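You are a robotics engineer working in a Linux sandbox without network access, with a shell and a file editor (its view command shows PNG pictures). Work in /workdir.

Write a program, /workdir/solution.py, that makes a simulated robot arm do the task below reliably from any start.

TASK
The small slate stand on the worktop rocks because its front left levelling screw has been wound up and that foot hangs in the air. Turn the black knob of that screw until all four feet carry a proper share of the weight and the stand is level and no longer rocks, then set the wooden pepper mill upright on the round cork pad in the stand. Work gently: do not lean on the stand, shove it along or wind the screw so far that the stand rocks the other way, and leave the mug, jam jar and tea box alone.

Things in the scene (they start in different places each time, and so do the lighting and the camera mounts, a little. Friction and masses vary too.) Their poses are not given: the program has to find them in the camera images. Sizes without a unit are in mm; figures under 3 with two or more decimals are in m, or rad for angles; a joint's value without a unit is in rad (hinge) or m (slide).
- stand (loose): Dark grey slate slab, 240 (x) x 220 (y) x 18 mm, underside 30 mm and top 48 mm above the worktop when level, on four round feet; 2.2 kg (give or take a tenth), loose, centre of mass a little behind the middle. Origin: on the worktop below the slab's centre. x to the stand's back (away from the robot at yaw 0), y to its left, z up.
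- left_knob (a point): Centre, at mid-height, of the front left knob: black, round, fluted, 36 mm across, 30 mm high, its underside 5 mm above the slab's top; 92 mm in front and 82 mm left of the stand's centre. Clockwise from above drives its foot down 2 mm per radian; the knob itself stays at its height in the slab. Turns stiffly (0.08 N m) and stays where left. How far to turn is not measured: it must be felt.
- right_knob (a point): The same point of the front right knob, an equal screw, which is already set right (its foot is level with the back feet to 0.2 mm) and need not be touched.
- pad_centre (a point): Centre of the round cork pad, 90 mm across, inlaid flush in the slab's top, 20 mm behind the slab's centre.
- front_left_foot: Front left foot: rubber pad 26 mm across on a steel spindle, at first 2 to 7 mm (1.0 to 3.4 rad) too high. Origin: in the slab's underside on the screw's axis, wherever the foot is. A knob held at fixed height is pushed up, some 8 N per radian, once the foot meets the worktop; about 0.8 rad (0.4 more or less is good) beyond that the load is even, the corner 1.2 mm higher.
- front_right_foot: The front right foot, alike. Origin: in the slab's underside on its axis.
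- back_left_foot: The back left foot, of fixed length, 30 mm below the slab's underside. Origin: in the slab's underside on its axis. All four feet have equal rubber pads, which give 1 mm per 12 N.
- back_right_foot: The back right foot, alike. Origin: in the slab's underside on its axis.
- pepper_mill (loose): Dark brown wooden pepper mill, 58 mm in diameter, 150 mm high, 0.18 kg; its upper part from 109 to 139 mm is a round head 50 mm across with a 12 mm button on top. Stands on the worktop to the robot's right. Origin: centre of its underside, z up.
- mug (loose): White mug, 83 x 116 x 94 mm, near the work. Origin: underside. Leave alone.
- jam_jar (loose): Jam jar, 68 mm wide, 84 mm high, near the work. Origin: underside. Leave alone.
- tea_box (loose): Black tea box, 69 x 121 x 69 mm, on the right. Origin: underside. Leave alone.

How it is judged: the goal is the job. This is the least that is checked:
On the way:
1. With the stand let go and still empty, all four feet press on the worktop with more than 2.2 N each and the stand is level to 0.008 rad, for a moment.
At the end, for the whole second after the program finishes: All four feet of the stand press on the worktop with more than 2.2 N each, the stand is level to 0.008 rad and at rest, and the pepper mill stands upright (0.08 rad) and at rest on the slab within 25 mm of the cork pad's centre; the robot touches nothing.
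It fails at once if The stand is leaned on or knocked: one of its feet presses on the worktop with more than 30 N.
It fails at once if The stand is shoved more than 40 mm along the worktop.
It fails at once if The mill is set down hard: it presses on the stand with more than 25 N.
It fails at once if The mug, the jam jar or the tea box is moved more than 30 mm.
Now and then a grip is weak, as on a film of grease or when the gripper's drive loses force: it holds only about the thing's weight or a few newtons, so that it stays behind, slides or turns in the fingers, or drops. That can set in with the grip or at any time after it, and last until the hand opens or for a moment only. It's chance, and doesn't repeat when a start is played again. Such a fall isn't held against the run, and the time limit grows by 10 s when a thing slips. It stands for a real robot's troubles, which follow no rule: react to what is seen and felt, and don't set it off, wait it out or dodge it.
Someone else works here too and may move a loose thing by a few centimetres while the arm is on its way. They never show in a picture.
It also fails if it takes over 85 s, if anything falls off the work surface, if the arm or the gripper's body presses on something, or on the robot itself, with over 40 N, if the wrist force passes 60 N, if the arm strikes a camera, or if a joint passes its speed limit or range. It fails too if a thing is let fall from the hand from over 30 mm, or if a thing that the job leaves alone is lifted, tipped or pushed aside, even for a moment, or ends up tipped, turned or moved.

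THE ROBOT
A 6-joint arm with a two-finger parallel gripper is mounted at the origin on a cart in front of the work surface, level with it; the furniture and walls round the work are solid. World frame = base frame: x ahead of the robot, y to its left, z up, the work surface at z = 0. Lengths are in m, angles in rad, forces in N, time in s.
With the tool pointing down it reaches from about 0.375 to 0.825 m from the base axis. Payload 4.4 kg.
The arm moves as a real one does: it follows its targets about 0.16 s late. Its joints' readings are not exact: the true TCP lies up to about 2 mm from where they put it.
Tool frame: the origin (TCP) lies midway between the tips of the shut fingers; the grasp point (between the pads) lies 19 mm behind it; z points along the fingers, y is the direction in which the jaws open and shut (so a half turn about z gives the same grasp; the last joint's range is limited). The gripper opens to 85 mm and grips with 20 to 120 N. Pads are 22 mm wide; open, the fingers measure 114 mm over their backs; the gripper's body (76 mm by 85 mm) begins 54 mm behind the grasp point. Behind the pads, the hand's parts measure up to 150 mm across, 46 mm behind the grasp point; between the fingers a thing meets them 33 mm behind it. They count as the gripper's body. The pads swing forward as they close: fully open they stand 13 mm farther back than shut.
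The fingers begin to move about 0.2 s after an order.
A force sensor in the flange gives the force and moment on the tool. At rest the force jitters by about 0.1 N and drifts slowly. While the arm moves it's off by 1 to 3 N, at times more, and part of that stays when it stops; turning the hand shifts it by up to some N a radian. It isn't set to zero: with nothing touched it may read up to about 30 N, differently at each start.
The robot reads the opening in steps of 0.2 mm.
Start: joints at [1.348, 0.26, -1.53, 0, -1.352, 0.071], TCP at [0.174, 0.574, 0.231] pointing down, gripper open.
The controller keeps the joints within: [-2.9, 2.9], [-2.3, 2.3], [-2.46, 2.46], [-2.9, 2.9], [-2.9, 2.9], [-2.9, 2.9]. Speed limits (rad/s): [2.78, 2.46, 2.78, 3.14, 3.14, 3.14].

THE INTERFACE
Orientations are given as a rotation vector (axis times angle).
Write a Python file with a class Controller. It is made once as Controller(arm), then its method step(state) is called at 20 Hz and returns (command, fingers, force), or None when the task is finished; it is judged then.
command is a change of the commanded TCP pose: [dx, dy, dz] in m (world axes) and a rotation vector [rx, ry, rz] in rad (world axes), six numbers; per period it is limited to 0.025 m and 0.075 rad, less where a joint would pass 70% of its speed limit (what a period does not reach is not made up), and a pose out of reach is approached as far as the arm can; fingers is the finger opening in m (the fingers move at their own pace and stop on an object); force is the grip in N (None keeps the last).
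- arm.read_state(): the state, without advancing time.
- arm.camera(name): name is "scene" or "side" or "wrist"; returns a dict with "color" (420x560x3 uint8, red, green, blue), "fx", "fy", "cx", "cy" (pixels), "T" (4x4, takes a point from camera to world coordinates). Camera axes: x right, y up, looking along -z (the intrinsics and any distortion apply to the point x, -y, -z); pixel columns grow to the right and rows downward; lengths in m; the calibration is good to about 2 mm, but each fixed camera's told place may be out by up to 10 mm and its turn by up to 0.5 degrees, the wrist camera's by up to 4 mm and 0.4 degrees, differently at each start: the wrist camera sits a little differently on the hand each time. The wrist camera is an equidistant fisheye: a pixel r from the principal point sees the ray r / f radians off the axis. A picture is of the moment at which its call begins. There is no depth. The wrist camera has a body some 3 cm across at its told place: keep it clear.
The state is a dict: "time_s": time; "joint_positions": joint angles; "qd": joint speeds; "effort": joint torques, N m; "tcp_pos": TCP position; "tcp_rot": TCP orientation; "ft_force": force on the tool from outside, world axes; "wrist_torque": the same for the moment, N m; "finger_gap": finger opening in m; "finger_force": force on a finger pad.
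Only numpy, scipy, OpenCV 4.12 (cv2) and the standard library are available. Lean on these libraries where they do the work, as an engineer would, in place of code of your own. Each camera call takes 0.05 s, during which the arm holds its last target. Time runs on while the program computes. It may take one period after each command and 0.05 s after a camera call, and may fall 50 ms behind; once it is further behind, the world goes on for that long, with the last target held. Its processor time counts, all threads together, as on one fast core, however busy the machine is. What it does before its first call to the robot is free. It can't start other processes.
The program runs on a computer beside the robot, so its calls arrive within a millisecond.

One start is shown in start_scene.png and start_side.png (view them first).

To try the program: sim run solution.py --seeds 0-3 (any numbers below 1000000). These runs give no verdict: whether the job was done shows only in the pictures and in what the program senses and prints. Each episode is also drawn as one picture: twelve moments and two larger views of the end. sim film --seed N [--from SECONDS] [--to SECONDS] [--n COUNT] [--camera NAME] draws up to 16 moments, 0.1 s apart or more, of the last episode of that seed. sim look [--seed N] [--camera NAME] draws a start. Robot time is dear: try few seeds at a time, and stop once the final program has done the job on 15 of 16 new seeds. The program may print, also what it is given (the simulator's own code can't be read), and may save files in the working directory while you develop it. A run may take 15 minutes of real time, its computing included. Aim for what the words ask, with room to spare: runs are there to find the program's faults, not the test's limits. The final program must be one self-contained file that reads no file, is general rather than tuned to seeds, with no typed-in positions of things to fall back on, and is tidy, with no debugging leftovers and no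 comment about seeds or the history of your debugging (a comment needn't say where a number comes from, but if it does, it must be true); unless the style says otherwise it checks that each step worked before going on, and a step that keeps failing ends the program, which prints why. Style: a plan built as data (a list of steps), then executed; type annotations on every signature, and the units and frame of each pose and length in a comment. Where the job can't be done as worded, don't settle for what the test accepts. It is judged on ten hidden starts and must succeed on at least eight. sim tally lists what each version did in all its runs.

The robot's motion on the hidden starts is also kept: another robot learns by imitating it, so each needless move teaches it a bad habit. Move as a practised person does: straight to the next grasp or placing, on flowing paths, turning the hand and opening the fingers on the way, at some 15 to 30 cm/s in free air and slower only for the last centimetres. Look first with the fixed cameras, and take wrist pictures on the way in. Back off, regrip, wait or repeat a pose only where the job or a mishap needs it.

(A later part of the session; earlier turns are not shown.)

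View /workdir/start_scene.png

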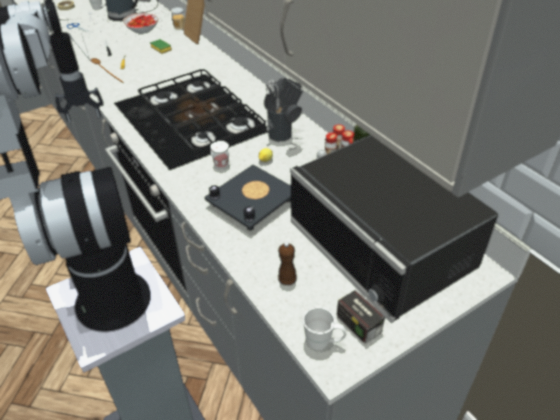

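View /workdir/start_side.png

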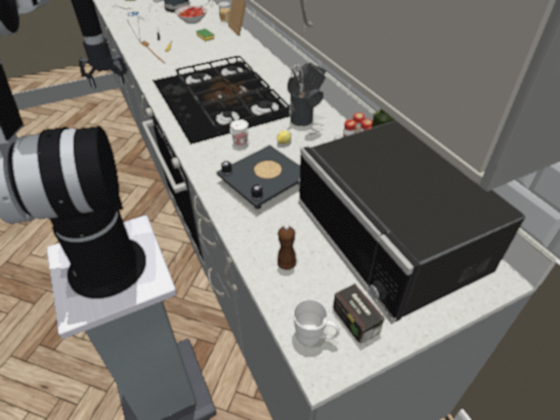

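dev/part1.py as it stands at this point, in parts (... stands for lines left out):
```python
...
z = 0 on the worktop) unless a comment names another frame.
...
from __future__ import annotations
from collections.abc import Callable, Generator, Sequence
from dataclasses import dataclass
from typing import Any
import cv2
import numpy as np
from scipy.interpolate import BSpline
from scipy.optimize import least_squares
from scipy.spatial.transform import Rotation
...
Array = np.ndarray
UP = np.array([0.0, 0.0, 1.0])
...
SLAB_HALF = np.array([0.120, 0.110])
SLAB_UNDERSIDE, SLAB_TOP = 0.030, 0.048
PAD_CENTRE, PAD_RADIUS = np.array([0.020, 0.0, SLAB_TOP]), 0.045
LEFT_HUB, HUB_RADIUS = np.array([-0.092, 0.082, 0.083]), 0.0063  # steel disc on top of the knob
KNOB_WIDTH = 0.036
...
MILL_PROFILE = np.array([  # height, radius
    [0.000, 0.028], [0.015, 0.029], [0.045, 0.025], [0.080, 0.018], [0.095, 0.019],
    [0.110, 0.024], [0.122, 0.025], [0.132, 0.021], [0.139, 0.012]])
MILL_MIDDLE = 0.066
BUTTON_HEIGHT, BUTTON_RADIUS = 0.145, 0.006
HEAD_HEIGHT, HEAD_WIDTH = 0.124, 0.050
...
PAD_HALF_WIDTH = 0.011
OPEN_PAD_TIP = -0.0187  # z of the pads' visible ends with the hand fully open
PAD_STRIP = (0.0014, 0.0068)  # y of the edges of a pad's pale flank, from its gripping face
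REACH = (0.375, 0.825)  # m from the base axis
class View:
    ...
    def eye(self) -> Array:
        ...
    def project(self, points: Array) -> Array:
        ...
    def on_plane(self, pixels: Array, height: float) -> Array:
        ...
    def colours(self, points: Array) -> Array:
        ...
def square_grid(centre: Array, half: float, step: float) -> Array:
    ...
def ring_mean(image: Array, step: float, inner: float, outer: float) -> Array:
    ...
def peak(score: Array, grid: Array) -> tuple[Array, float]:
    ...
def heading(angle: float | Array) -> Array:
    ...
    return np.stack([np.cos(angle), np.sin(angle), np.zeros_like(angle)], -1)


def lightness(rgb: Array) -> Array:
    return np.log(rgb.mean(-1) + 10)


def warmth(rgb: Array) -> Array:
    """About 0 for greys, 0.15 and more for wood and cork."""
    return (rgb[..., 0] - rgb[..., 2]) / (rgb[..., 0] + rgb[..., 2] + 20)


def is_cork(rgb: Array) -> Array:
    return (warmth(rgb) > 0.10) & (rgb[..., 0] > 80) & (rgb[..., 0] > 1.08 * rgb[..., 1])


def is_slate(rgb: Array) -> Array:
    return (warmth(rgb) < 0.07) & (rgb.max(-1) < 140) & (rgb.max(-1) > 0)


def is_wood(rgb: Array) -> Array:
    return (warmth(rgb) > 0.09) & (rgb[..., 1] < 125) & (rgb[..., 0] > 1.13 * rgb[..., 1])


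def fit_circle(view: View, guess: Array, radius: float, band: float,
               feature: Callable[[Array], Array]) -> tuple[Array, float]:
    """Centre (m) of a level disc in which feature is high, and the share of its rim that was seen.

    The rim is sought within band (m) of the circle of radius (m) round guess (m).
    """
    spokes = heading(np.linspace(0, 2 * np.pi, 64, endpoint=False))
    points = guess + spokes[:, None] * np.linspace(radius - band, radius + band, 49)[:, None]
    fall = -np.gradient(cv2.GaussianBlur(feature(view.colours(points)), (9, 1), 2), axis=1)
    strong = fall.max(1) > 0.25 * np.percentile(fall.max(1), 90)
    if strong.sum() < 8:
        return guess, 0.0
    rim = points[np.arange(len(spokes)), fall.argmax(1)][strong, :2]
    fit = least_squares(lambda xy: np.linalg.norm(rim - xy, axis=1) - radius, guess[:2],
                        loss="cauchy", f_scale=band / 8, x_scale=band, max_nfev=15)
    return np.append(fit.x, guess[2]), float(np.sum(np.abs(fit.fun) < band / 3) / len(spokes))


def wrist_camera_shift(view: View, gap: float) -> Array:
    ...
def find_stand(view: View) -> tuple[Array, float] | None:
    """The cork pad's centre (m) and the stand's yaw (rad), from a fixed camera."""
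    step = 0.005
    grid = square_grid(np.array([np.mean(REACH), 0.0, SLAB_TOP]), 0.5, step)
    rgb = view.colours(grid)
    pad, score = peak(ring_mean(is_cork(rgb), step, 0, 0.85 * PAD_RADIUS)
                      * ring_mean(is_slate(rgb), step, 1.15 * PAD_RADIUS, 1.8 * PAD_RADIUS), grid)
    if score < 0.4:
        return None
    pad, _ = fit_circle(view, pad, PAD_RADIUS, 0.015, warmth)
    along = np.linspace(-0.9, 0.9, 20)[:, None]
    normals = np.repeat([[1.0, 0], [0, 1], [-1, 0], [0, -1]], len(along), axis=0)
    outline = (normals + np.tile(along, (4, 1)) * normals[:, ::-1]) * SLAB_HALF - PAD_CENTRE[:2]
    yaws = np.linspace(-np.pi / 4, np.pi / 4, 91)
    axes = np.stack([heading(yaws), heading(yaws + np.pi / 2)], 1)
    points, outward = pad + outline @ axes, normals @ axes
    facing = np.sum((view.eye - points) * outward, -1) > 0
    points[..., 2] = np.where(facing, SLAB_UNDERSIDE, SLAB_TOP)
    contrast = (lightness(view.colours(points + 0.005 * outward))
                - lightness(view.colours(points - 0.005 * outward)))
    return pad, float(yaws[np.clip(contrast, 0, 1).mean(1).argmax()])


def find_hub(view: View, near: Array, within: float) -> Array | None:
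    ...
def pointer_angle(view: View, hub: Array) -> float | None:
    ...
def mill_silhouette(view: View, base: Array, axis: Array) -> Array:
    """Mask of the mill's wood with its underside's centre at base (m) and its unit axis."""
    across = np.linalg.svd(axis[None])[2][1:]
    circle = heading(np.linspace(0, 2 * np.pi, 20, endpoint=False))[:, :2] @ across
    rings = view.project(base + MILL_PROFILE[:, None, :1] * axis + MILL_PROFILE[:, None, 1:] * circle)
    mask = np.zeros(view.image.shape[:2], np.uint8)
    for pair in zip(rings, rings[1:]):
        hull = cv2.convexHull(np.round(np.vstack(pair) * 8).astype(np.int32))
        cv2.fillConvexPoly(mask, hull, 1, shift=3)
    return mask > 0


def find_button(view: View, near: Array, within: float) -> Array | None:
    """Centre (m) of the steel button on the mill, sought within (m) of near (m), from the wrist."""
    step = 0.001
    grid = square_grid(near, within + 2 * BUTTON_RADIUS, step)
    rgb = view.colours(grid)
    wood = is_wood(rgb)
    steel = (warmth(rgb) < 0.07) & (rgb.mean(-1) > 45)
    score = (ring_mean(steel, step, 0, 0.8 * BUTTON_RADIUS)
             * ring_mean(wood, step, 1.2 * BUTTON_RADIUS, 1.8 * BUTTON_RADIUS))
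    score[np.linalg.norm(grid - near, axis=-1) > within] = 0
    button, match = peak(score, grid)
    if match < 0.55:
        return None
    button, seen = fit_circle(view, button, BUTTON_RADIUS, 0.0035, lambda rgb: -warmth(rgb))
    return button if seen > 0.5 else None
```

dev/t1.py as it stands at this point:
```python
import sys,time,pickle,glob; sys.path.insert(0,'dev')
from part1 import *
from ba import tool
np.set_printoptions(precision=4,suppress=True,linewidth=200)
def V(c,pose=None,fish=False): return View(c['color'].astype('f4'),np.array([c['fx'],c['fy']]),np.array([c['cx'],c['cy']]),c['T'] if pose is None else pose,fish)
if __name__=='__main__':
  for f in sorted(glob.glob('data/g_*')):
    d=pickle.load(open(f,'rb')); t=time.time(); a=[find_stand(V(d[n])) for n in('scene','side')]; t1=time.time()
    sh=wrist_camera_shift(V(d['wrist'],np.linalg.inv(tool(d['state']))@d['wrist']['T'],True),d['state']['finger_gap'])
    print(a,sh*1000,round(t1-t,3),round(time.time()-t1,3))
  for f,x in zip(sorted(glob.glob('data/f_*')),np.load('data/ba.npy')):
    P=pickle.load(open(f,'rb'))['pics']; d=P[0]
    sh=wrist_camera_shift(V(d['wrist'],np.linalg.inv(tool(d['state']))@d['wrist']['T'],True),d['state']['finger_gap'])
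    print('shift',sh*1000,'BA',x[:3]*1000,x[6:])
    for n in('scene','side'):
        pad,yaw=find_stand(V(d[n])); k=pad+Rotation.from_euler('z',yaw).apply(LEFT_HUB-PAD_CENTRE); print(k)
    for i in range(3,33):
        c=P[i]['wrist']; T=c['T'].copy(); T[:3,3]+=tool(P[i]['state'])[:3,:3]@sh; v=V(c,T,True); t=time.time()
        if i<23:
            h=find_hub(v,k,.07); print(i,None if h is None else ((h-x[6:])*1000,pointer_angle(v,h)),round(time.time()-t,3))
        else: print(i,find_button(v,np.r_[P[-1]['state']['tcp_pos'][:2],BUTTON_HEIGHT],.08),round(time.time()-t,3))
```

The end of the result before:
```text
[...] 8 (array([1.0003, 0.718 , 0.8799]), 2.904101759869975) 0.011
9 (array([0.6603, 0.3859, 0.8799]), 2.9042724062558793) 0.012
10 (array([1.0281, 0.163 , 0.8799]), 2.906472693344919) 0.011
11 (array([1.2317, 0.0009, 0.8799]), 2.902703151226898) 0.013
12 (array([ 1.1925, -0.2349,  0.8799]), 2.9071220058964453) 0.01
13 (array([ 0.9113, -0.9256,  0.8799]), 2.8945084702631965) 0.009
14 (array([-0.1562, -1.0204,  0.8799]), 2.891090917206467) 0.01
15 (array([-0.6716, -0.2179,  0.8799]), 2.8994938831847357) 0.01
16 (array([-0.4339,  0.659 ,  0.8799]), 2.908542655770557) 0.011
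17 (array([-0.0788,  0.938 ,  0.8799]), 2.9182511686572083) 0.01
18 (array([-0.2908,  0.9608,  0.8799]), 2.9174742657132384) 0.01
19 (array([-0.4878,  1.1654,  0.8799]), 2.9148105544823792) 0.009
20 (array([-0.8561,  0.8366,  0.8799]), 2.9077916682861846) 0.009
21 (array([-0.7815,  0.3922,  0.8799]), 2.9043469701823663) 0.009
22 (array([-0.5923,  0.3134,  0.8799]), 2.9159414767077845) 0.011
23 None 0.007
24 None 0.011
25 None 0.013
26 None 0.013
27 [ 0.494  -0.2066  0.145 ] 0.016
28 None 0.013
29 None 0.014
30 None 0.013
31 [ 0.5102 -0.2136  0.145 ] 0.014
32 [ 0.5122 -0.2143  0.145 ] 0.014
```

```bash
cd /workdir; cat > dev/t2.py <<'E'
import sys; sys.path.insert(0,'dev')
from t1 import *
tiles=[]
for f,x,m in zip(sorted(glob.glob('data/f_*')),np.load('data/ba.npy'),([.4557,-.283],[.4865,-.2404],[.496,-.2045])):
    P=pickle.load(open(f,'rb'))['pics']
    for i in (25,26,28,30):
        c=P[i]['wrist'];T=c['T'].copy(); T[:3,3]+=tool(P[i]['state'])[:3,:3]@x[:3]; T[:3,:3]=T[:3,:3]@Rotation.from_rotvec(x[3:6]).as_matrix(); v=V(c,T,True)
        b=np.r_[m,BUTTON_HEIGHT]
        print(i,[v.colours((b+r*heading(np.arange(8)*np.pi/4))[None])[0].mean(0).round() for r in(.002,.0045,.008,.011)])
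        s=mill_silhouette(v,np.r_[m,0],UP); uv=v.project(np.r_[m,.08]).astype(int); k=4
        im=np.pad(c['color'],((60,60),(60,60),(0,0)))[uv[1]:uv[1]+120,uv[0]:uv[0]+120]; s=np.pad(s,60)[uv[1]:uv[1]+120,uv[0]:uv[0]+120]
        w=is_wood(im.astype('f4'))
        im=cv2.resize(im,None,fx=k,fy=k,interpolation=cv2.INTER_CUBIC)
        for mm,col in((s,(0,255,0)),(w,(255,0,0))): cv2.drawContours(im,cv2.findContours(cv2.resize(mm.astype('u1'),None,fx=k,fy=k,interpolation=0),cv2.RETR_LIST,1)[0],-1,col)
        tiles.append(im)
cv2.imwrite('pics/o.png',np.vstack([np.hstack(tiles[i:i+4]) for i in(0,4,8)])[...,::-1])
tiles=[]
for f in sorted(glob.glob('data/g_*')):
    d=pickle.load(open(f,'rb'))
    for n in('scene','side'):
        im=d[n]['color'][140:350,190:400].copy(); w=is_wood(im.astype('f4')); c=is_cork(im.astype('f4')); im[w]=(255,0,0); im[c&~w]=(0,255,0); tiles.append(cv2.resize(im,None,fx=2,fy=2))
cv2.imwrite('pics/o2.png',np.vstack([np.hstack(tiles[i:i+4]) for i in(0,4,8,12)])[...,::-1])
E
python3 dev/t2.py
```

View /workdir/pics/o.png

View /workdir/pics/o2.png

```text
25 [array([196., 201., 198.], dtype=float32), array([165., 169., 166.], dtype=float32), array([101.,  83.,  70.], dtype=float32), array([96., 77., 60.], dtype=float32)]
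26 [array([211., 216., 213.], dtype=float32), array([172., 177., 175.], dtype=float32), array([90., 60., 39.], dtype=float32), array([86., 53., 29.], dtype=float32)]
28 [array([ 99., 102., 100.], dtype=float32), array([93., 96., 95.], dtype=float32), array([42., 27., 15.], dtype=float32), array([42., 27., 15.], dtype=float32)]
30 [array([ 99., 102., 101.], dtype=float32), array([94., 96., 95.], dtype=float32), array([43., 28., 17.], dtype=float32), array([42., 27., 15.], dtype=float32)]
25 [array([208., 206., 196.], dtype=float32), array([169., 162., 152.], dtype=float32), array([116.,  97.,  82.], dtype=float32), array([110.,  84.,  66.], dtype=float32)]
26 [array([232., 230., 222.], dtype=float32), array([191., 186., 177.], dtype=float32), array([118.,  92.,  74.], dtype=float32), array([119.,  89.,  69.], dtype=float32)]
28 [array([225., 222., 213.], dtype=float32), array([189., 187., 177.], dtype=float32), array([103.,  72.,  52.], dtype=float32), array([101.,  71.,  50.], dtype=float32)]
30 [array([223., 220., 210.], dtype=float32), array([184., 182., 173.], dtype=float32), array([83., 56., 39.], dtype=float32), array([79., 53., 36.], dtype=float32)]
25 [array([111., 113., 109.], dtype=float32), array([ 99., 100.,  97.], dtype=float32), array([63., 47., 35.], dtype=float32), array([53., 33., 18.], dtype=float32)]
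26 [array([125., 126., 123.], dtype=float32), array([108., 108., 105.], dtype=float32), array([60., 42., 29.], dtype=float32), array([56., 35., 19.], dtype=float32)]
28 [array([231., 233., 228.], dtype=float32), array([188., 189., 184.], dtype=float32), array([89., 54., 29.], dtype=float32), array([97., 59., 31.], dtype=float32)]
30 [array([225., 226., 222.], dtype=float32), array([179., 181., 176.], dtype=float32), array([86., 52., 28.], dtype=float32), array([96., 59., 31.], dtype=float32)]
```

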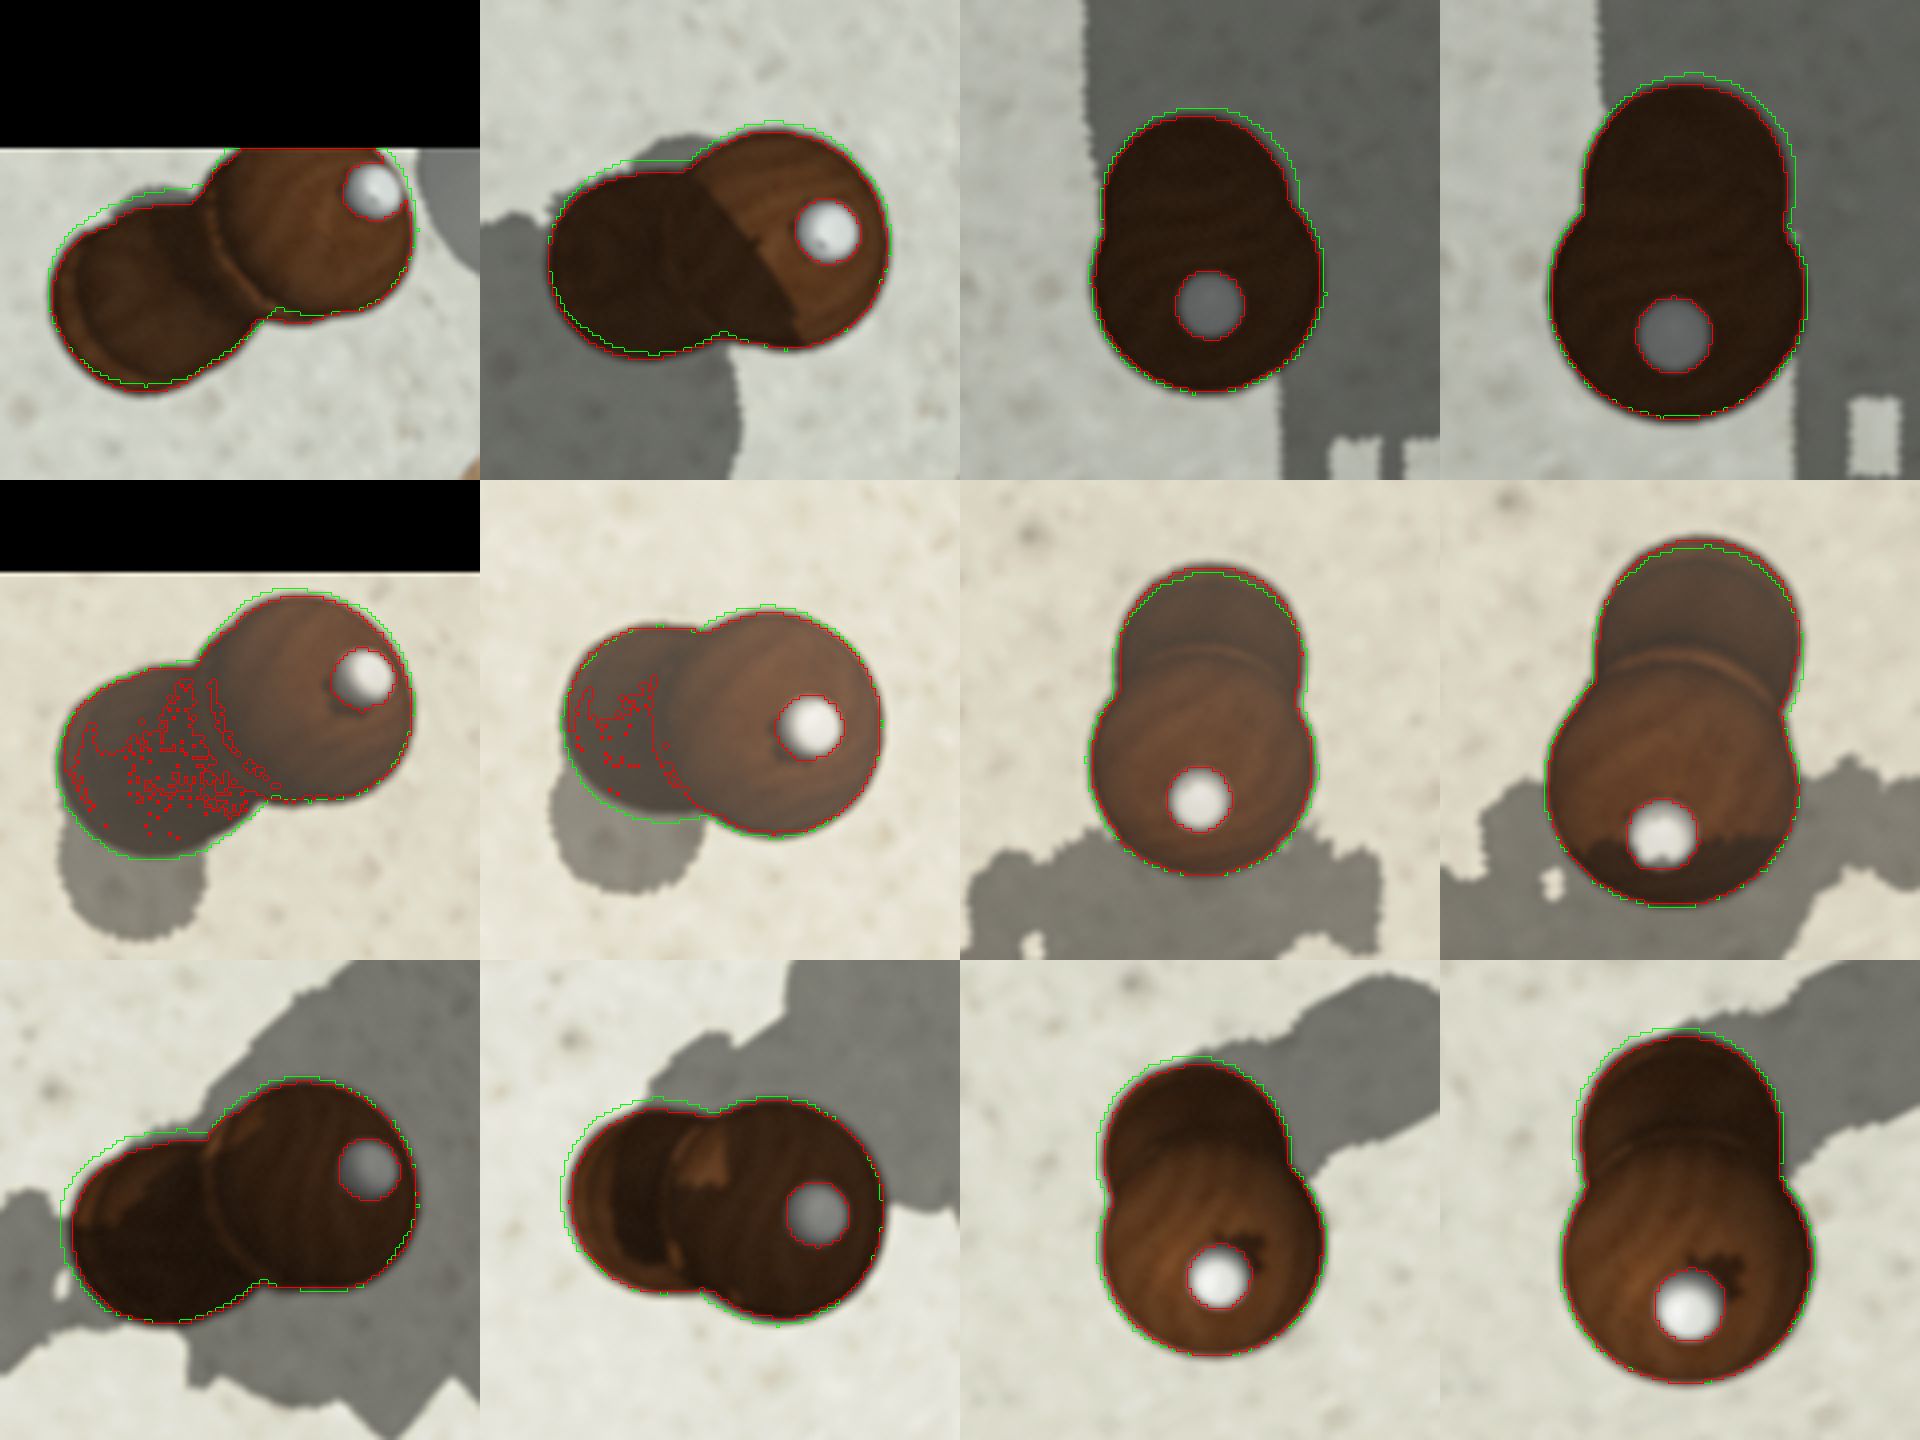

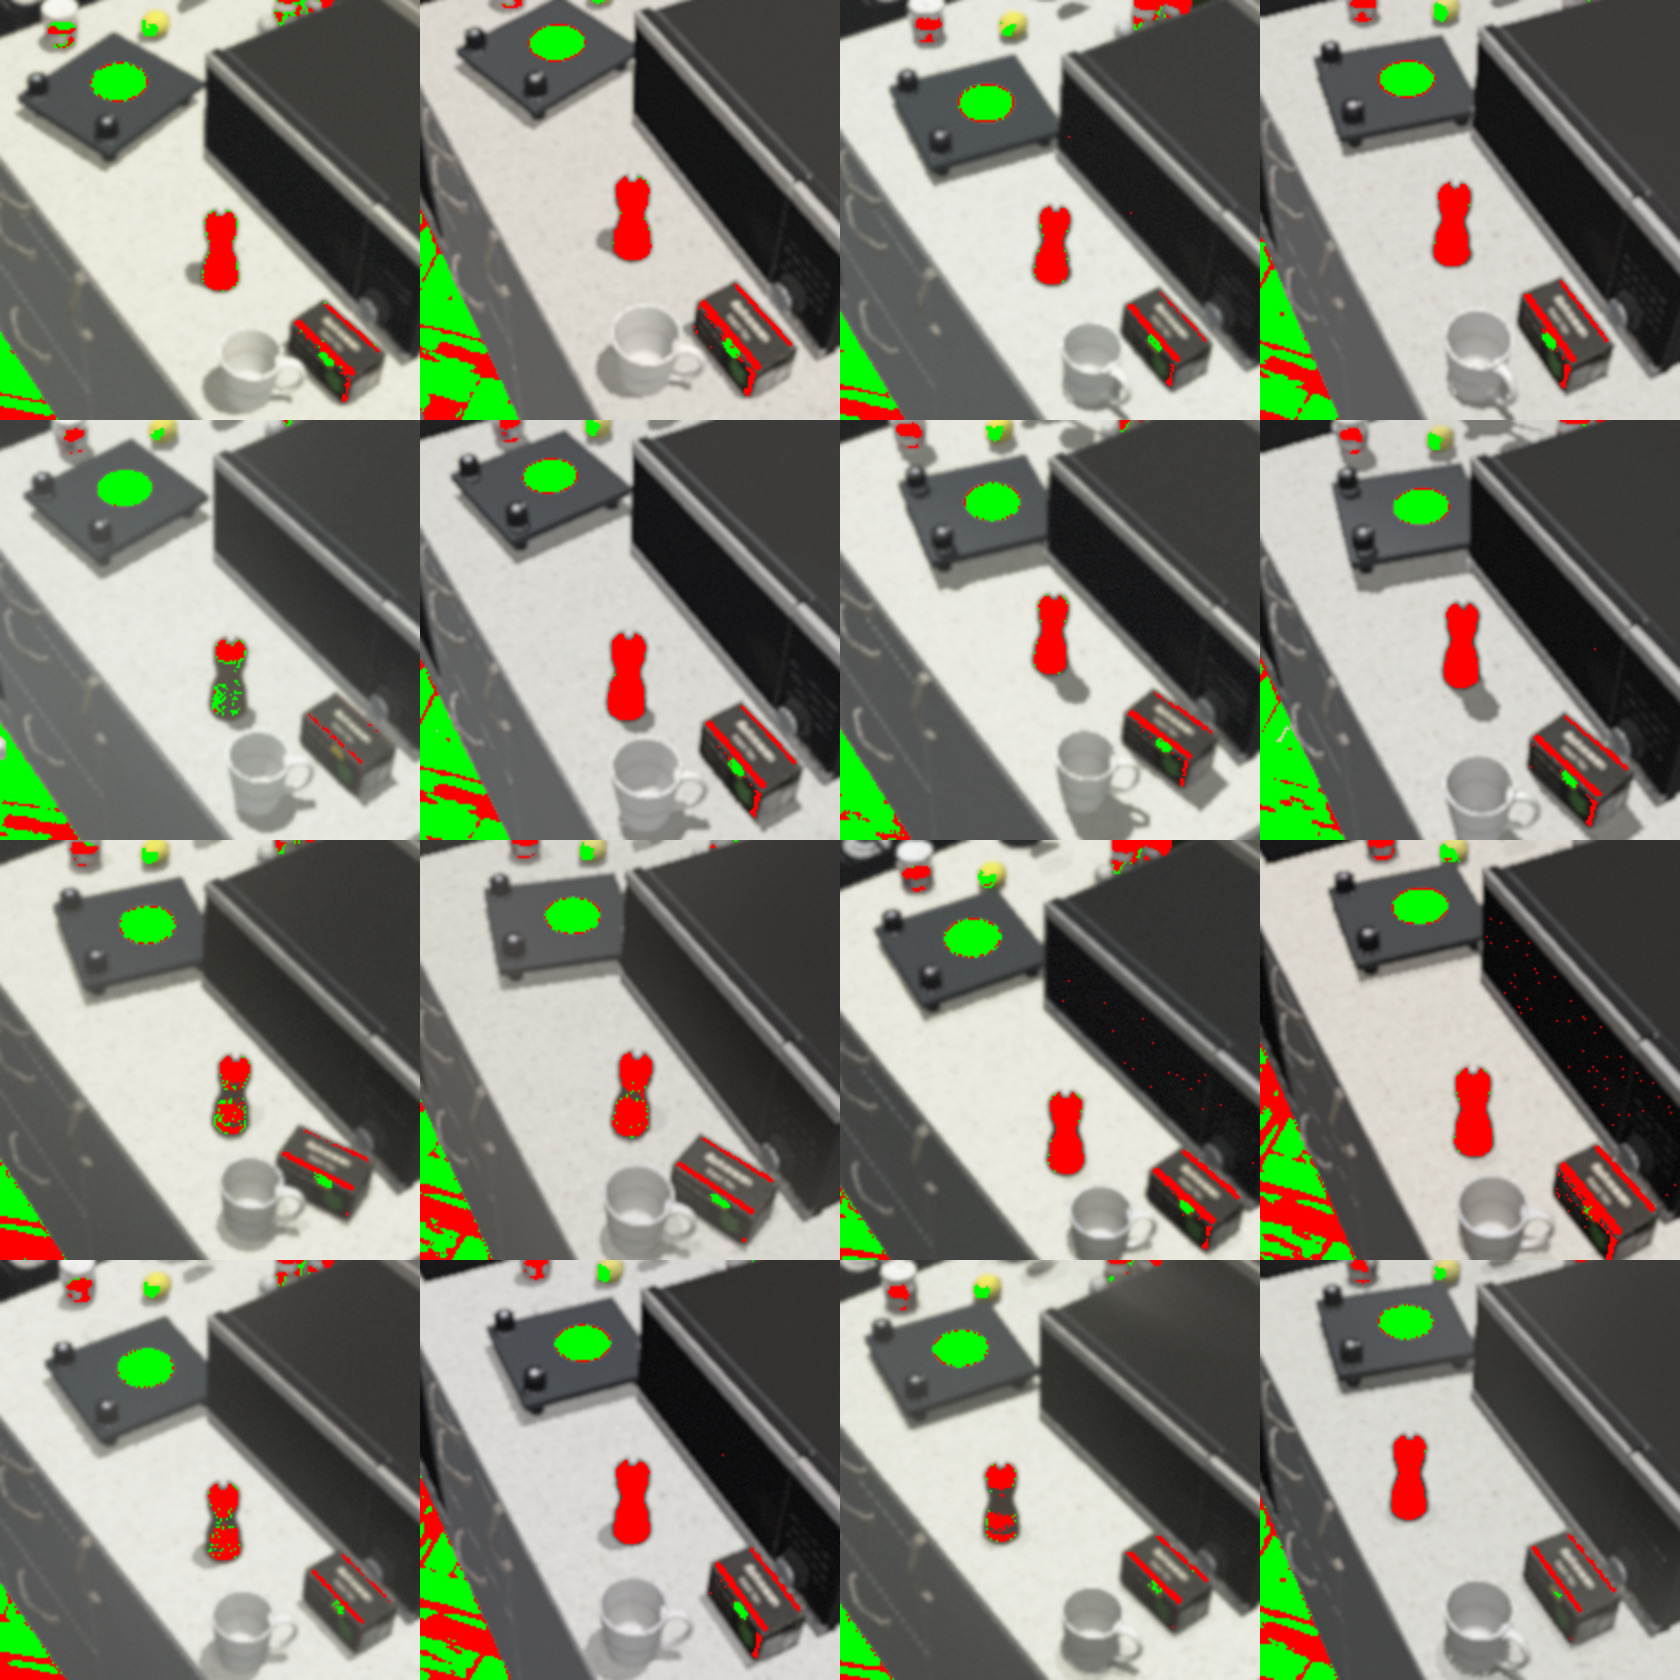

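```bash
cd /workdir; python3 - <<'E'
s=open('dev/part1.py').read()
a=s.index('def warmth'); b=s.index('def fit_circle')
s=s[:a]+'''def warmth(rgb: Array) -> Array:
    """Red less blue: about 0 for greys. Unlike a ratio, it is not changed by glare."""
    return rgb[..., 0] - rgb[..., 2]


def is_cork(rgb: Array) -> Array:
    return (warmth(rgb) > 30) & (rgb[..., 0] - rgb[..., 1] > 10)


def is_slate(rgb: Array) -> Array:
    return (warmth(rgb) < 10) & (rgb.max(-1) < 140) & (rgb.max(-1) > 0)


def is_wood(rgb: Array) -> Array:
    return (warmth(rgb) > 10) & (rgb[..., 0] - rgb[..., 1] > 5) & (rgb[..., 1] < 125)


def white_balanced(image: Array) -> Array:
    """The picture as float32, with the pale greys in it made neutral."""
    some = image[::8, ::8].reshape(-1, 3).astype(np.float32)
    pale = some[(some.min(1) > 120) & (some.max(1) < 250) & (np.ptp(some, axis=1) < 35)]
    white = np.median(pale, axis=0) if len(pale) > 50 else np.ones(3)
    return cv2.transform(image.astype(np.float32), np.diag(white.mean() / white))


'''+s[b:]
a=s.index('def find_button')
s=s[:a]+'''def find_mill(view: View, floor: float) -> Array | None:
    """Centre (m) of the underside of the mill standing at z = floor (m), from its outline."""
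    wood = cv2.morphologyEx(is_wood(cv2.blur(view.image, (3, 3))).astype(np.uint8),
                            cv2.MORPH_OPEN, np.ones((3, 3), np.uint8))
    count, labels, stats, centroids = cv2.connectedComponentsWithStats(wood)
    best, best_match = None, 0.6
    for label in range(1, count):
        middle = view.on_plane(centroids[label], floor + MILL_MIDDLE)
        size = stats[label, cv2.CC_STAT_AREA] * (np.linalg.norm(middle - view.eye) / view.focal[0]) ** 2
        if not (0.002 < size < 0.012 and REACH[0] - 0.05 < np.hypot(*middle[:2]) < REACH[1]):
            continue
        base = middle - MILL_MIDDLE * UP
        model = mill_silhouette(view, base, UP)
        if not model.any():
            continue
        base += middle - view.on_plane(cv2.findNonZero(model).mean((0, 1)), middle[2])
        model, blob = mill_silhouette(view, base, UP) > 0, labels == label
        match = np.sum(model & blob) / np.sum(model | blob)
        if match > best_match:
            best, best_match = base, match
    return best


def find_button(view: View, near: Array, within: float) -> Array | None:
    """Centre (m) of the steel button on the mill, sought within (m) of near (m), from the wrist."""
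    step = 0.001
    grid = square_grid(near, within + 2 * BUTTON_RADIUS, step)
    rgb = view.colours(grid)
    steel = (warmth(rgb) < 15) & (rgb.mean(-1) > 45)
    score = (ring_mean(steel, step, 0, 0.8 * BUTTON_RADIUS)
             * ring_mean(is_wood(rgb), step, 1.2 * BUTTON_RADIUS, 1.8 * BUTTON_RADIUS))
    score[np.linalg.norm(grid - near, axis=-1) > within] = 0
    button, match = peak(score, grid)
    if match < 0.55:
        return None
    button, seen = fit_circle(view, button, BUTTON_RADIUS, 0.004, lambda rgb: np.log(rgb[..., 2] + 30))
    return button if seen > 0.5 else None
'''
s=s.replace("    return mask > 0\n","    return mask\n")
open('dev/part1.py','w').write(s)
t=open('dev/t1.py').read().replace("c['color'].astype('f4')","white_balanced(c['color'])").replace("print(a,sh","print([find_mill(V(d[n]),0) for n in('scene','side')],a,sh")
open('dev/t1.py','w').write(t)
E
OMP_NUM_THREADS=1 python3 dev/t1.py | grep -vE '^([3-9]|1[0-9]|2[0-2]) '
```

```text
[array([ 0.4865, -0.2418,  0.    ]), array([ 0.4831, -0.2541, -0.    ])] [(array([0.5685, 0.1837, 0.048 ]), 0.26179938779914935), (array([0.5635, 0.163 , 0.048 ]), 0.296705972839036)] [ 0.9  2.  -1.1] 0.057 0.085
[array([ 0.4655, -0.2248,  0.    ]), array([ 0.4713, -0.2275,  0.    ])] [(array([0.5479, 0.1154, 0.048 ]), -0.15707963267948966), (array([0.5542, 0.1091, 0.048 ]), -0.13962634015954634)] [-0.9 -0.8 -0.4] 0.044 0.081
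[array([ 0.45  , -0.2803,  0.    ]), array([ 0.4427, -0.2865, -0.    ])] [(array([0.5633, 0.1928, 0.048 ]), 0.10471975511965981), (array([0.5497, 0.1769, 0.048 ]), 0.03490658503988664)] [ 1.5 -2.  -0.7] 0.041 0.076
[array([ 0.4872, -0.1942,  0.    ]), array([ 0.4985, -0.1968, -0.    ])] [(array([0.5845, 0.1351, 0.048 ]), -0.22689280275926282), (array([0.5921, 0.1294, 0.048 ]), -0.22689280275926282)] [ 2.6 -1.  -3.7] 0.045 0.08
[array([ 0.4742, -0.2753,  0.    ]), array([ 0.4776, -0.2834,  0.    ])] [(array([0.5743, 0.1243, 0.048 ]), -0.24434609527920614), (array([0.5785, 0.1141, 0.048 ]), -0.24434609527920614)] [-1.4 -0.7 -5.1] 0.036 0.076
[array([ 0.4476, -0.2969,  0.    ]), array([ 0.4488, -0.2904, -0.    ])] [(array([0.5745, 0.1526, 0.048 ]), -0.12217304763960302), (array([0.5759, 0.1605, 0.048 ]), -0.12217304763960302)] [-3.  -1.4 -4.9] 0.044 0.085
[array([ 0.4761, -0.2457,  0.    ]), array([ 0.4794, -0.2469, -0.    ])] [(array([0.5713, 0.1203, 0.048 ]), -0.05235987755982985), (array([0.5789, 0.1204, 0.048 ]), -0.05235987755982985)] [-0.6 -1.9  0.6] 0.038 0.08
[array([ 0.4137, -0.1871,  0.    ]), array([ 0.4146, -0.1827, -0.    ])] [(array([0.5667, 0.1664, 0.048 ]), -0.19198621771937618), (array([0.5639, 0.1695, 0.048 ]), -0.17453292519943298)] [-0.7  0.5 -0.7] 0.044 0.086
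shift [ 1.5 -2.  -0.7] BA [ 0.7842 -2.5726 -0.3688] [0.4389 0.2528 0.0829]
[0.4433 0.2626 0.083 ]
[0.4349 0.2549 0.083 ]
23 None 0.01
24 None 0.009
25 [ 0.4554 -0.2793  0.145 ] 0.013
26 [ 0.4555 -0.2812  0.145 ] 0.015
27 [ 0.4546 -0.2825  0.145 ] 0.017
28 [ 0.4547 -0.2815  0.145 ] 0.014
29 [ 0.4545 -0.2815  0.145 ] 0.014
30 [ 0.4543 -0.2815  0.145 ] 0.015
31 [ 0.4539 -0.2816  0.145 ] 0.014
32 [ 0.4538 -0.2817  0.145 ] 0.014
shift [ 0.9  2.  -1.1] BA [ 0.2103  2.0458 -0.5838] [0.4353 0.231  0.0829]
[0.4391 0.234  0.083 ]
[0.4324 0.2086 0.083 ]
23 None 0.008
24 None 0.008
25 [ 0.4849 -0.2411  0.145 ] 0.012
26 [ 0.4856 -0.2401  0.145 ] 0.013
27 [ 0.4856 -0.2398  0.145 ] 0.011
28 [ 0.486  -0.2398  0.145 ] 0.011
29 [ 0.4862 -0.2399  0.145 ] 0.012
30 [ 0.4859 -0.24    0.145 ] 0.013
31 [ 0.4859 -0.2402  0.145 ] 0.013
32 [ 0.4862 -0.2406  0.145 ] 0.012
shift [ 2.6 -1.  -3.7] BA [ 2.6075 -1.3545 -1.7195] [0.4966 0.2249 0.0821]
[0.4939 0.2402 0.083 ]
[0.5014 0.2345 0.083 ]
23 None 0.008
24 None 0.008
25 [ 0.4927 -0.209   0.145 ] 0.013
26 [ 0.4936 -0.2076  0.145 ] 0.013
27 [ 0.4954 -0.2058  0.145 ] 0.013
28 [ 0.4955 -0.2055  0.145 ] 0.013
29 [ 0.4957 -0.2052  0.145 ] 0.012
30 [ 0.4937 -0.2039  0.145 ] 0.014
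31 [ 0.5106 -0.2136  0.145 ] 0.012
32 [ 0.5119 -0.214   0.145 ] 0.011
```

```bash
cd /workdir; sed -i 's/pad, _ = fit_circle(view, pad, PAD_RADIUS, 0.015, warmth)/pad, _ = fit_circle(view, pad, PAD_RADIUS, 0.015, lambda rgb: np.minimum(warmth(rgb), 50))/' dev/part1.py
cat > dev/part2.py <<'E'


# ---------------------------------------------------------------- moving

PERIOD = 0.05
LAG = 0.16
CRUISE, ACCELERATION, TURN_RATE = 0.25, 0.6, 1.2

State = dict[str, Any]
Action = Generator[None, None, None]


class StepFailed(Exception):
    """A step did not do what it should; the message says why."""


def orientation(yaw: float, pitch: float) -> Rotation:
    return Rotation.from_euler("ZYX", [yaw, pitch, np.pi])


def bearing(point: Array) -> float:
    return float(np.arctan2(point[1], point[0]))


class Path:
    def __init__(self, start: Array, corners: Sequence[Array], angles: Sequence[float], end_speed: float) -> None:
        control = np.vstack([start[:3], *corners])
        degree = min(2, len(control) - 1)
        legs = np.linalg.norm(np.diff(control, axis=0), axis=1)
        knots = np.r_[np.zeros(degree), np.linspace(0, 1, len(control) - degree + 1), np.ones(degree)]
        points = BSpline(knots, control, degree)(np.linspace(0, 1, 200))
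        chords = np.diff(points, axis=0)
        steps = np.linalg.norm(chords, axis=1) + 1e-9
        self.along = np.r_[0, np.cumsum(steps)]
        self.length = self.along[-1]
        share = np.clip(self.along / (self.length - min(0.05, 0.2 * self.length)), 0, 1)
        ramp = np.cumsum(np.minimum(np.minimum(share, 1 - share), 0.2) * np.r_[0, steps])
        turn = np.asarray(angles) - start[3:]
        self.poses = np.column_stack([points, start[3:] + np.outer(ramp / ramp[-1], turn)])
        bend = np.linalg.norm(np.gradient(chords / steps[:, None], axis=0), axis=1) / steps
        twist = np.linalg.norm(np.diff(self.poses[:, 3:], axis=0), axis=1) / steps
        limit = np.minimum.reduce([np.full_like(steps, CRUISE), np.sqrt(ACCELERATION / (bend + 1e-6)), TURN_RATE / (twist + 1e-6),
                                   end_speed + 2.5 * (self.length - self.along[1:])])
        self.speeds = np.r_[limit, end_speed]
        for i in range(len(steps) - 1, -1, -1):
            self.speeds[i] = min(self.speeds[i], np.sqrt(self.speeds[i + 1] ** 2 + 2 * ACCELERATION * steps[i]))

    def pose(self, along: float) -> Array:
        return np.array([np.interp(along, self.along, column) for column in self.poses.T])

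    def speed(self, along: float) -> float:
        return float(np.interp(along, self.along, self.speeds))


def capped(vector: Array, size: float) -> Array:
    return vector * min(1.0, size / (np.linalg.norm(vector) + 1e-12))


class Hand:
    def __init__(self, arm: Any) -> None:
        self.arm = arm
        self.state = arm.read_state()
        self.sent_position = np.array(self.state["tcp_pos"])
        self.sent_rotation = Rotation.from_rotvec(self.state["tcp_rot"])
        self.target = np.r_[self.sent_position, bearing(self.sent_rotation.apply([1, 0, 0])), 0.0]
        self.opening, self.grip = 0.085, 40.0
        self.camera_shift = np.zeros(3)
        self.dt = PERIOD
        self.last_look = -np.inf
        self.history = []

    @property
    def now(self): return self.state["time_s"]
    @property
    def position(self): return np.array(self.state["tcp_pos"])
    @property
    def rotation(self): return Rotation.from_rotvec(self.state["tcp_rot"])
    @property
    def gap(self): return self.state["finger_gap"]

    def update(self, state):
        self.state, self.dt = state, PERIOD
        self.history.append(state)

    def mean(self, key, count):
        return np.mean([s[key] for s in self.history[-count:]], axis=0)

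    def command(self):
        move = self.target[:3] - self.sent_position
        turn = (orientation(*self.target[3:]) * self.sent_rotation.inv()).as_rotvec()
        move = capped(move, 0.022)
        turn = capped(turn, min(0.074, 0.1 - np.linalg.norm(move[:2]) / np.linalg.norm(self.sent_position[:2])))
        self.sent_position = self.sent_position + move
        self.sent_rotation = Rotation.from_rotvec(turn) * self.sent_rotation
        return np.r_[move, turn], self.opening, self.grip

    def look(self, name="wrist"):
        state = self.arm.read_state()
        shot = self.arm.camera(name)
        self.dt += PERIOD
        self.last_look = state["time_s"]
        pose = np.array(shot["T"], float)
        self.tool = np.eye(4)
        self.tool[:3, :3], self.tool[:3, 3] = Rotation.from_rotvec(state["tcp_rot"]).as_matrix(), state["tcp_pos"]
        if name == "wrist":
            pose[:3, 3] += self.tool[:3, :3] @ self.camera_shift
        return View(white_balanced(shot["color"]), np.array([shot["fx"], shot["fy"]]), np.array([shot["cx"], shot["cy"]]), pose, name == "wrist")

    def look_due(self, every):
        return self.now - self.last_look > every - PERIOD / 2

    def wait(self, seconds):
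        until = self.now + seconds
        while self.now < until - PERIOD / 2:
            yield

    def glide(self, corners, yaw, pitch=0.0, watch=None, entry=0.0, end_speed=0.02):
        path = Path(self.target, corners, (yaw, pitch), end_speed)
        along = speed = 0.0
        wanted, shift, drift = np.zeros(3), np.zeros(3), np.zeros(3)
        while along < path.length or np.linalg.norm(wanted - shift) > 2e-4:
            goal = watch(path.length - along) if watch else None
            if goal is not None:
                wanted = np.r_[goal[:2] - corners[-1][:2], 0]
            drift += capped(capped(7 * (wanted - shift), 0.15) - drift, 1.5 * self.dt)
            shift = shift + drift * self.dt
            limit = path.speed(along + speed * self.dt)
            if np.linalg.norm(wanted - shift) > 0.004:
                limit = min(limit, 3 * max(path.length - along - entry, 0))
            speed = min(limit, speed + ACCELERATION * self.dt)
            along = min(along + speed * self.dt, path.length)
            self.target = path.pose(along) + np.r_[shift, 0, 0]
            yield


class Controller:
    def __init__(self, arm):
        self.hand = Hand(arm)
        self.program = self.run()

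    def step(self, state):
        self.hand.update(state)
        try:
            next(self.program)
        except StopIteration:
            return None
        return self.hand.command()

    def run(self):
        hand = self.hand
        view = hand.look()
        hand.camera_shift = wrist_camera_shift(View(view.image, view.focal, view.centre, np.linalg.inv(hand.tool) @ view.pose, True), hand.gap)
        views = [hand.look(n) for n in ("scene", "side")]
        stands = [find_stand(v) for v in views]
        self.pad = np.mean([s[0] for s in stands], 0); yaw = np.mean([s[1] for s in stands])
        self.hub = self.pad + Rotation.from_euler("z", yaw).apply(LEFT_HUB - PAD_CENTRE)
        self.mill = np.mean([find_mill(v, 0) for v in views], 0)
        print(hand.camera_shift, self.pad, yaw, self.hub, self.mill)
        yield
        hub0 = self.hub.copy()
        def watch(left):
            if left < 0.2 and hand.look_due(0.15):
                hub = find_hub(hand.look(), self.hub, 0.06)
                print('hub', round(hand.now, 2), hand.position.round(4), None if hub is None else hub.round(4))
                if hub is not None:
                    self.hub = hub
            return self.hub
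        hand.opening = 0.058
        goal = np.r_[self.hub[:2], 0.057]
        yield from hand.glide([goal + 0.11 * UP, goal + 0.02 * UP, goal], bearing(goal) + 2.0, watch=watch, entry=0.045)
        self.pad = self.pad + self.hub - hub0
        hand.opening, hand.grip = 0.0, 30.0
        yield from hand.wait(1.2)
        f0 = hand.mean("ft_force", 4)[2]
        rate = 0; yaw0 = hand.target[3]; end = 4.6; 
        while yaw0 - hand.target[3] < end:
            if hand.look_due(0.4):
                v = hand.look(); h = find_hub(v, np.r_[hand.position[:2], 0.083], 0.01)
                if h is not None:
                    print('t', round(hand.now,2), round(yaw0-hand.target[3],2), ((np.linalg.inv(hand.tool) @ np.r_[h,1])[:3]*1000).round(2), round((pointer_angle(v, h) or 0) - bearing(hand.tool[:3,0]),3))
            rate = min(0.8, rate + 2 * hand.dt)
            hand.target[3] -= rate * hand.dt
            if hand.mean("ft_force", 3)[2] - f0 > 6.5: break
            yield
        yield from hand.wait(0.8)
        hand.opening = 0.056
        yield from hand.wait(0.8)
        def watch(left):
            if left < 0.25 and hand.look_due(0.15):
                b = find_button(hand.look(), self.mill + BUTTON_HEIGHT * UP, 0.06)
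                print('button', round(hand.now, 2), hand.position.round(4), None if b is None else b.round(4))
                if b is not None:
                    self.mill = b - BUTTON_HEIGHT * UP
                hand.opening = 0.085
            return self.mill
        goal = self.mill + 0.104 * UP
        p = hand.target[:3].copy()
        yield from hand.glide([p + 0.02 * UP, p + 0.15 * UP, goal + 0.14 * UP, goal + 0.03 * UP, goal], bearing(goal) - 2.25, watch=watch, entry=0.055)
        hand.opening, hand.grip = 0.0, 40.0
        yield from hand.wait(1.0)
        goal = self.pad + 0.108 * UP
        p = hand.target[:3].copy()
        def watch(left):
            if hand.look_due(0.25): hand.look()
        via = np.r_[p[0], goal[1] - 0.1, p[2] + 0.11]
        yield from hand.glide([p + 0.10 * UP, via, goal + 0.05 * UP, goal], bearing(goal) - 2.5, watch=watch, end_speed=0.005)
        f0 = hand.mean("ft_force", 4)[2]
        while hand.state["ft_force"][2] - f0 < 3 and hand.target[2] > goal[2] - 0.012:
            hand.target[2] -= 0.005 * hand.dt
            yield
        hand.target[2] = hand.position[2]
        hand.opening = 0.08
        yield from hand.wait(0.7)
        yield from hand.glide([hand.target[:3] + 0.08 * UP], hand.target[3], end_speed=0.05)
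        yield from hand.wait(0.3)
        hand.look(); hand.look("side")
E
cat dev/part1.py dev/part2.py > solution.py
cat > dev/wrap.txt <<'E'


# ---- dev logging
import pickle as _pk, time as _tm
_C = Controller
class _Arm:
    def __init__(s, arm): s.a = arm; s.pics = []
    def read_state(s): s.last = s.a.read_state(); return s.last
    def camera(s, n):
        c = s.a.camera(n); s.pics.append((n, s.last, c)); return c
class Controller(_C):
    def __init__(self, arm):
        self._arm = _Arm(arm); self._log = []; super().__init__(self._arm); self._name = f'/workdir/data/r_{_tm.time_ns()}'
    def step(self, state):
        out = super().step(state)
        self._log.append(dict(state, cmd=out, target=self.hand.target.copy()))
        if len(self._log) % 10 == 0 or out is None: _pk.dump(self._log, open(self._name + '.log', 'wb'))
        if out is None: _pk.dump(self._arm.pics, open(self._name + '.pic', 'wb')); print('LOG', self._name)
        return out
E
cat solution.py dev/wrap.txt > dev/run.py; sim run dev/run.py --seeds 0-1
```

```text
seed 0: ran (22.8 s)
  peaks (forces smoothed over 0.04 s; joint_speed as a share of its limit): {'wrist_N': 22.99, 'joint_speed': 0.48}
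  printed:
    [ 0.0015 -0.002  -0.0007] [0.55716064 0.18564625 0.048     ] 0.061086523819801564 [0.44036356 0.26065587 0.083     ] [ 0.44644656 -0.28310201  0.        ]
    hub 1.6 [0.3435 0.3758 0.1857] [0.4375 0.2524 0.083 ]
    hub 1.75 [0.3646 0.35   0.1777] [0.4378 0.2521 0.083 ]
    hub 1.9 [0.385  0.3198 0.1681] [0.4382 0.2521 0.083 ]
    hub 2.05 [0.4081 0.2901 0.1602] [0.4384 0.2522 0.083 ]
    hub 2.2 [0.4272 0.2688 0.1503] [0.4387 0.2523 0.083 ]
    hub 2.35 [0.4372 0.2575 0.1376] [0.4388 0.2524 0.083 ]
    hub 2.5 [0.4405 0.254  0.1161] [0.439  0.2523 0.083 ]
    hub 2.65 [0.4376 0.2518 0.0932] [0.4391 0.2523 0.083 ]
    hub 2.8 [0.4378 0.252  0.0801] [0.4392 0.2523 0.083 ]
    hub 2.95 [0.4392 0.2529 0.0734] [0.4392 0.2523 0.083 ]
    hub 3.1 [0.4397 0.253  0.0677] [0.4393 0.2522 0.083 ]
    hub 3.25 [0.4397 0.2524 0.0625] [0.4394 0.2522 0.083 ]
    t 4.55 0.0 [  0.04  -0.13 -25.64] -0.581
    t 4.95 0.19 [ 2.000e-02 -1.400e-01 -2.563e+01] -0.581
    t 5.35 0.51 [  0.    -0.2  -25.64] -0.58
    t 5.75 0.83 [ -0.04  -0.25 -25.64] -0.581
    t 6.15 1.15 [ -0.14  -0.28 -25.63] -0.583
    t 6.55 1.47 [ -0.25  -0.25 -25.61] -0.583
    button 11.1 [ 0.4438 -0.1063  0.2331] None
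    button 11.25 [ 0.4438 -0.1304  0.233 ] [ 0.4551 -0.2824  0.145 ]
    button 11.4 [ 0.4438 -0.1553  0.2331] [ 0.455  -0.2829  0.145 ]
    button 11.55 [ 0.4485 -0.1811  0.2331] [ 0.4561 -0.2831  0.145 ]
    button 11.7 [ 0.451  -0.211   0.2292] [ 0.4549 -0.2832  0.145 ]
    button 11.85 [ 0.4526 -0.2441  0.2226] [ 0.4565 -0.2829  0.145 ]
    button 12.0 [ 0.4526 -0.2672  0.2115] [ 0.4548 -0.2835  0.145 ]
    button 12.15 [ 0.4544 -0.2782  0.1988] [ 0.4549 -0.2837  0.145 ]
    button 12.3 [ 0.4595 -0.2832  0.1817] [ 0.4566 -0.2823  0.145 ]
    button 12.45 [ 0.4566 -0.2822  0.1569] [ 0.4545 -0.2837  0.145 ]
    button 12.6 [ 0.4555 -0.2823  0.1378] [ 0.4544 -0.2835  0.145 ]
    button 12.75 [ 0.4553 -0.2822  0.1256] [ 0.4543 -0.2836  0.145 ]
    button 12.9 [ 0.4547 -0.2829  0.1185] [ 0.4541 -0.2836  0.145 ]
    button 13.05 [ 0.4547 -0.2834  0.1136] [ 0.454  -0.2837  0.145 ]
    button 13.2 [ 0.4545 -0.2834  0.1089] [ 0.454  -0.2837  0.145 ]
    LOG /workdir/data/r_1799214599758611510
seed 1: ran (22.75 s)
  peaks (forces smoothed over 0.04 s; joint_speed as a share of its limit): {'wrist_N': 21.0, 'joint_speed': 0.43}
  printed:
    [ 0.0009  0.002  -0.0011] [0.5653123  0.17191535 0.048     ] 0.23561944901923448 [0.43726435 0.22550381 0.083     ] [ 0.48477067 -0.24789238  0.        ]
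    hub 1.7 [0.3468 0.3463 0.1839] [0.4347 0.2305 0.083 ]
    hub 1.85 [0.3667 0.3195 0.1762] [0.4349 0.2304 0.083 ]
    hub 2.0 [0.387  0.2959 0.1705] [0.435  0.2305 0.083 ]
    hub 2.15 [0.4082 0.2698 0.1609] [0.4353 0.2306 0.083 ]
    hub 2.3 [0.4243 0.2475 0.1483] [0.4355 0.2306 0.083 ]
    hub 2.45 [0.434  0.2359 0.1369] [0.4356 0.2306 0.083 ]
    hub 2.6 [0.4374 0.2323 0.1161] [0.4356 0.2306 0.083 ]
    hub 2.75 [0.4343 0.2301 0.0931] [0.4357 0.2305 0.083 ]
    hub 2.9 [0.4343 0.2302 0.0799] [0.4357 0.2305 0.083 ]
    hub 3.05 [0.4358 0.2311 0.0733] [0.4357 0.2304 0.083 ]
    hub 3.2 [0.4362 0.2312 0.0678] [0.4357 0.2304 0.083 ]
    hub 3.35 [0.4361 0.2305 0.0625] [0.4357 0.2303 0.083 ]
    t 4.65 0.0 [ -0.05  -0.14 -25.65] 0.437
    t 5.05 0.19 [ -0.05  -0.16 -25.66] 0.437
    t 5.45 0.51 [ -0.08  -0.19 -25.66] 0.444
    t 5.85 0.83 [ -0.1   -0.23 -25.66] 0.442
    t 6.25 1.15 [ -0.1   -0.21 -25.78] 0.442
    t 6.65 1.47 [  0.12  -0.32 -26.14] 0.44
    t 7.05 1.79 [ 1.000e-02 -3.000e-01 -2.613e+01] 0.441
    button 11.3 [ 0.467  -0.0745  0.2329] None
    button 11.45 [ 0.4697 -0.1007  0.2333] [ 0.4858 -0.2403  0.145 ]
    button 11.6 [ 0.4723 -0.127   0.2336] [ 0.486  -0.2402  0.145 ]
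    button 11.75 [ 0.475  -0.1504  0.2325] [ 0.4861 -0.2402  0.145 ]
    button 11.9 [ 0.477  -0.1791  0.2297] [ 0.4863 -0.2401  0.145 ]
    button 12.05 [ 0.4809 -0.2094  0.2219] [ 0.4862 -0.2401  0.145 ]
    button 12.2 [ 0.4827 -0.2281  0.2096] [ 0.486  -0.2402  0.145 ]
    button 12.35 [ 0.4875 -0.2375  0.1968] [ 0.4859 -0.2403  0.145 ]
    button 12.5 [ 0.4904 -0.2395  0.1755] [ 0.4857 -0.2402  0.145 ]
    button 12.65 [ 0.4863 -0.2384  0.1498] [ 0.4872 -0.2395  0.145 ]
    button 12.8 [ 0.4853 -0.2388  0.1327] [ 0.4854 -0.2407  0.145 ]
    button 12.95 [ 0.4866 -0.2398  0.1235] [ 0.4853 -0.2407  0.145 ]
    button 13.1 [ 0.4863 -0.2399  0.1168] [ 0.4851 -0.2408  0.145 ]
    button 13.25 [ 0.4855 -0.2404  0.1119] [ 0.485  -0.2409  0.145 ]
    LOG /workdir/data/r_1799214599762519751
seed 0 drawn, picture: /workdir/pics/film_13_0.png
seed 1 drawn, picture: /workdir/pics/film_13_1.png
2 run
```

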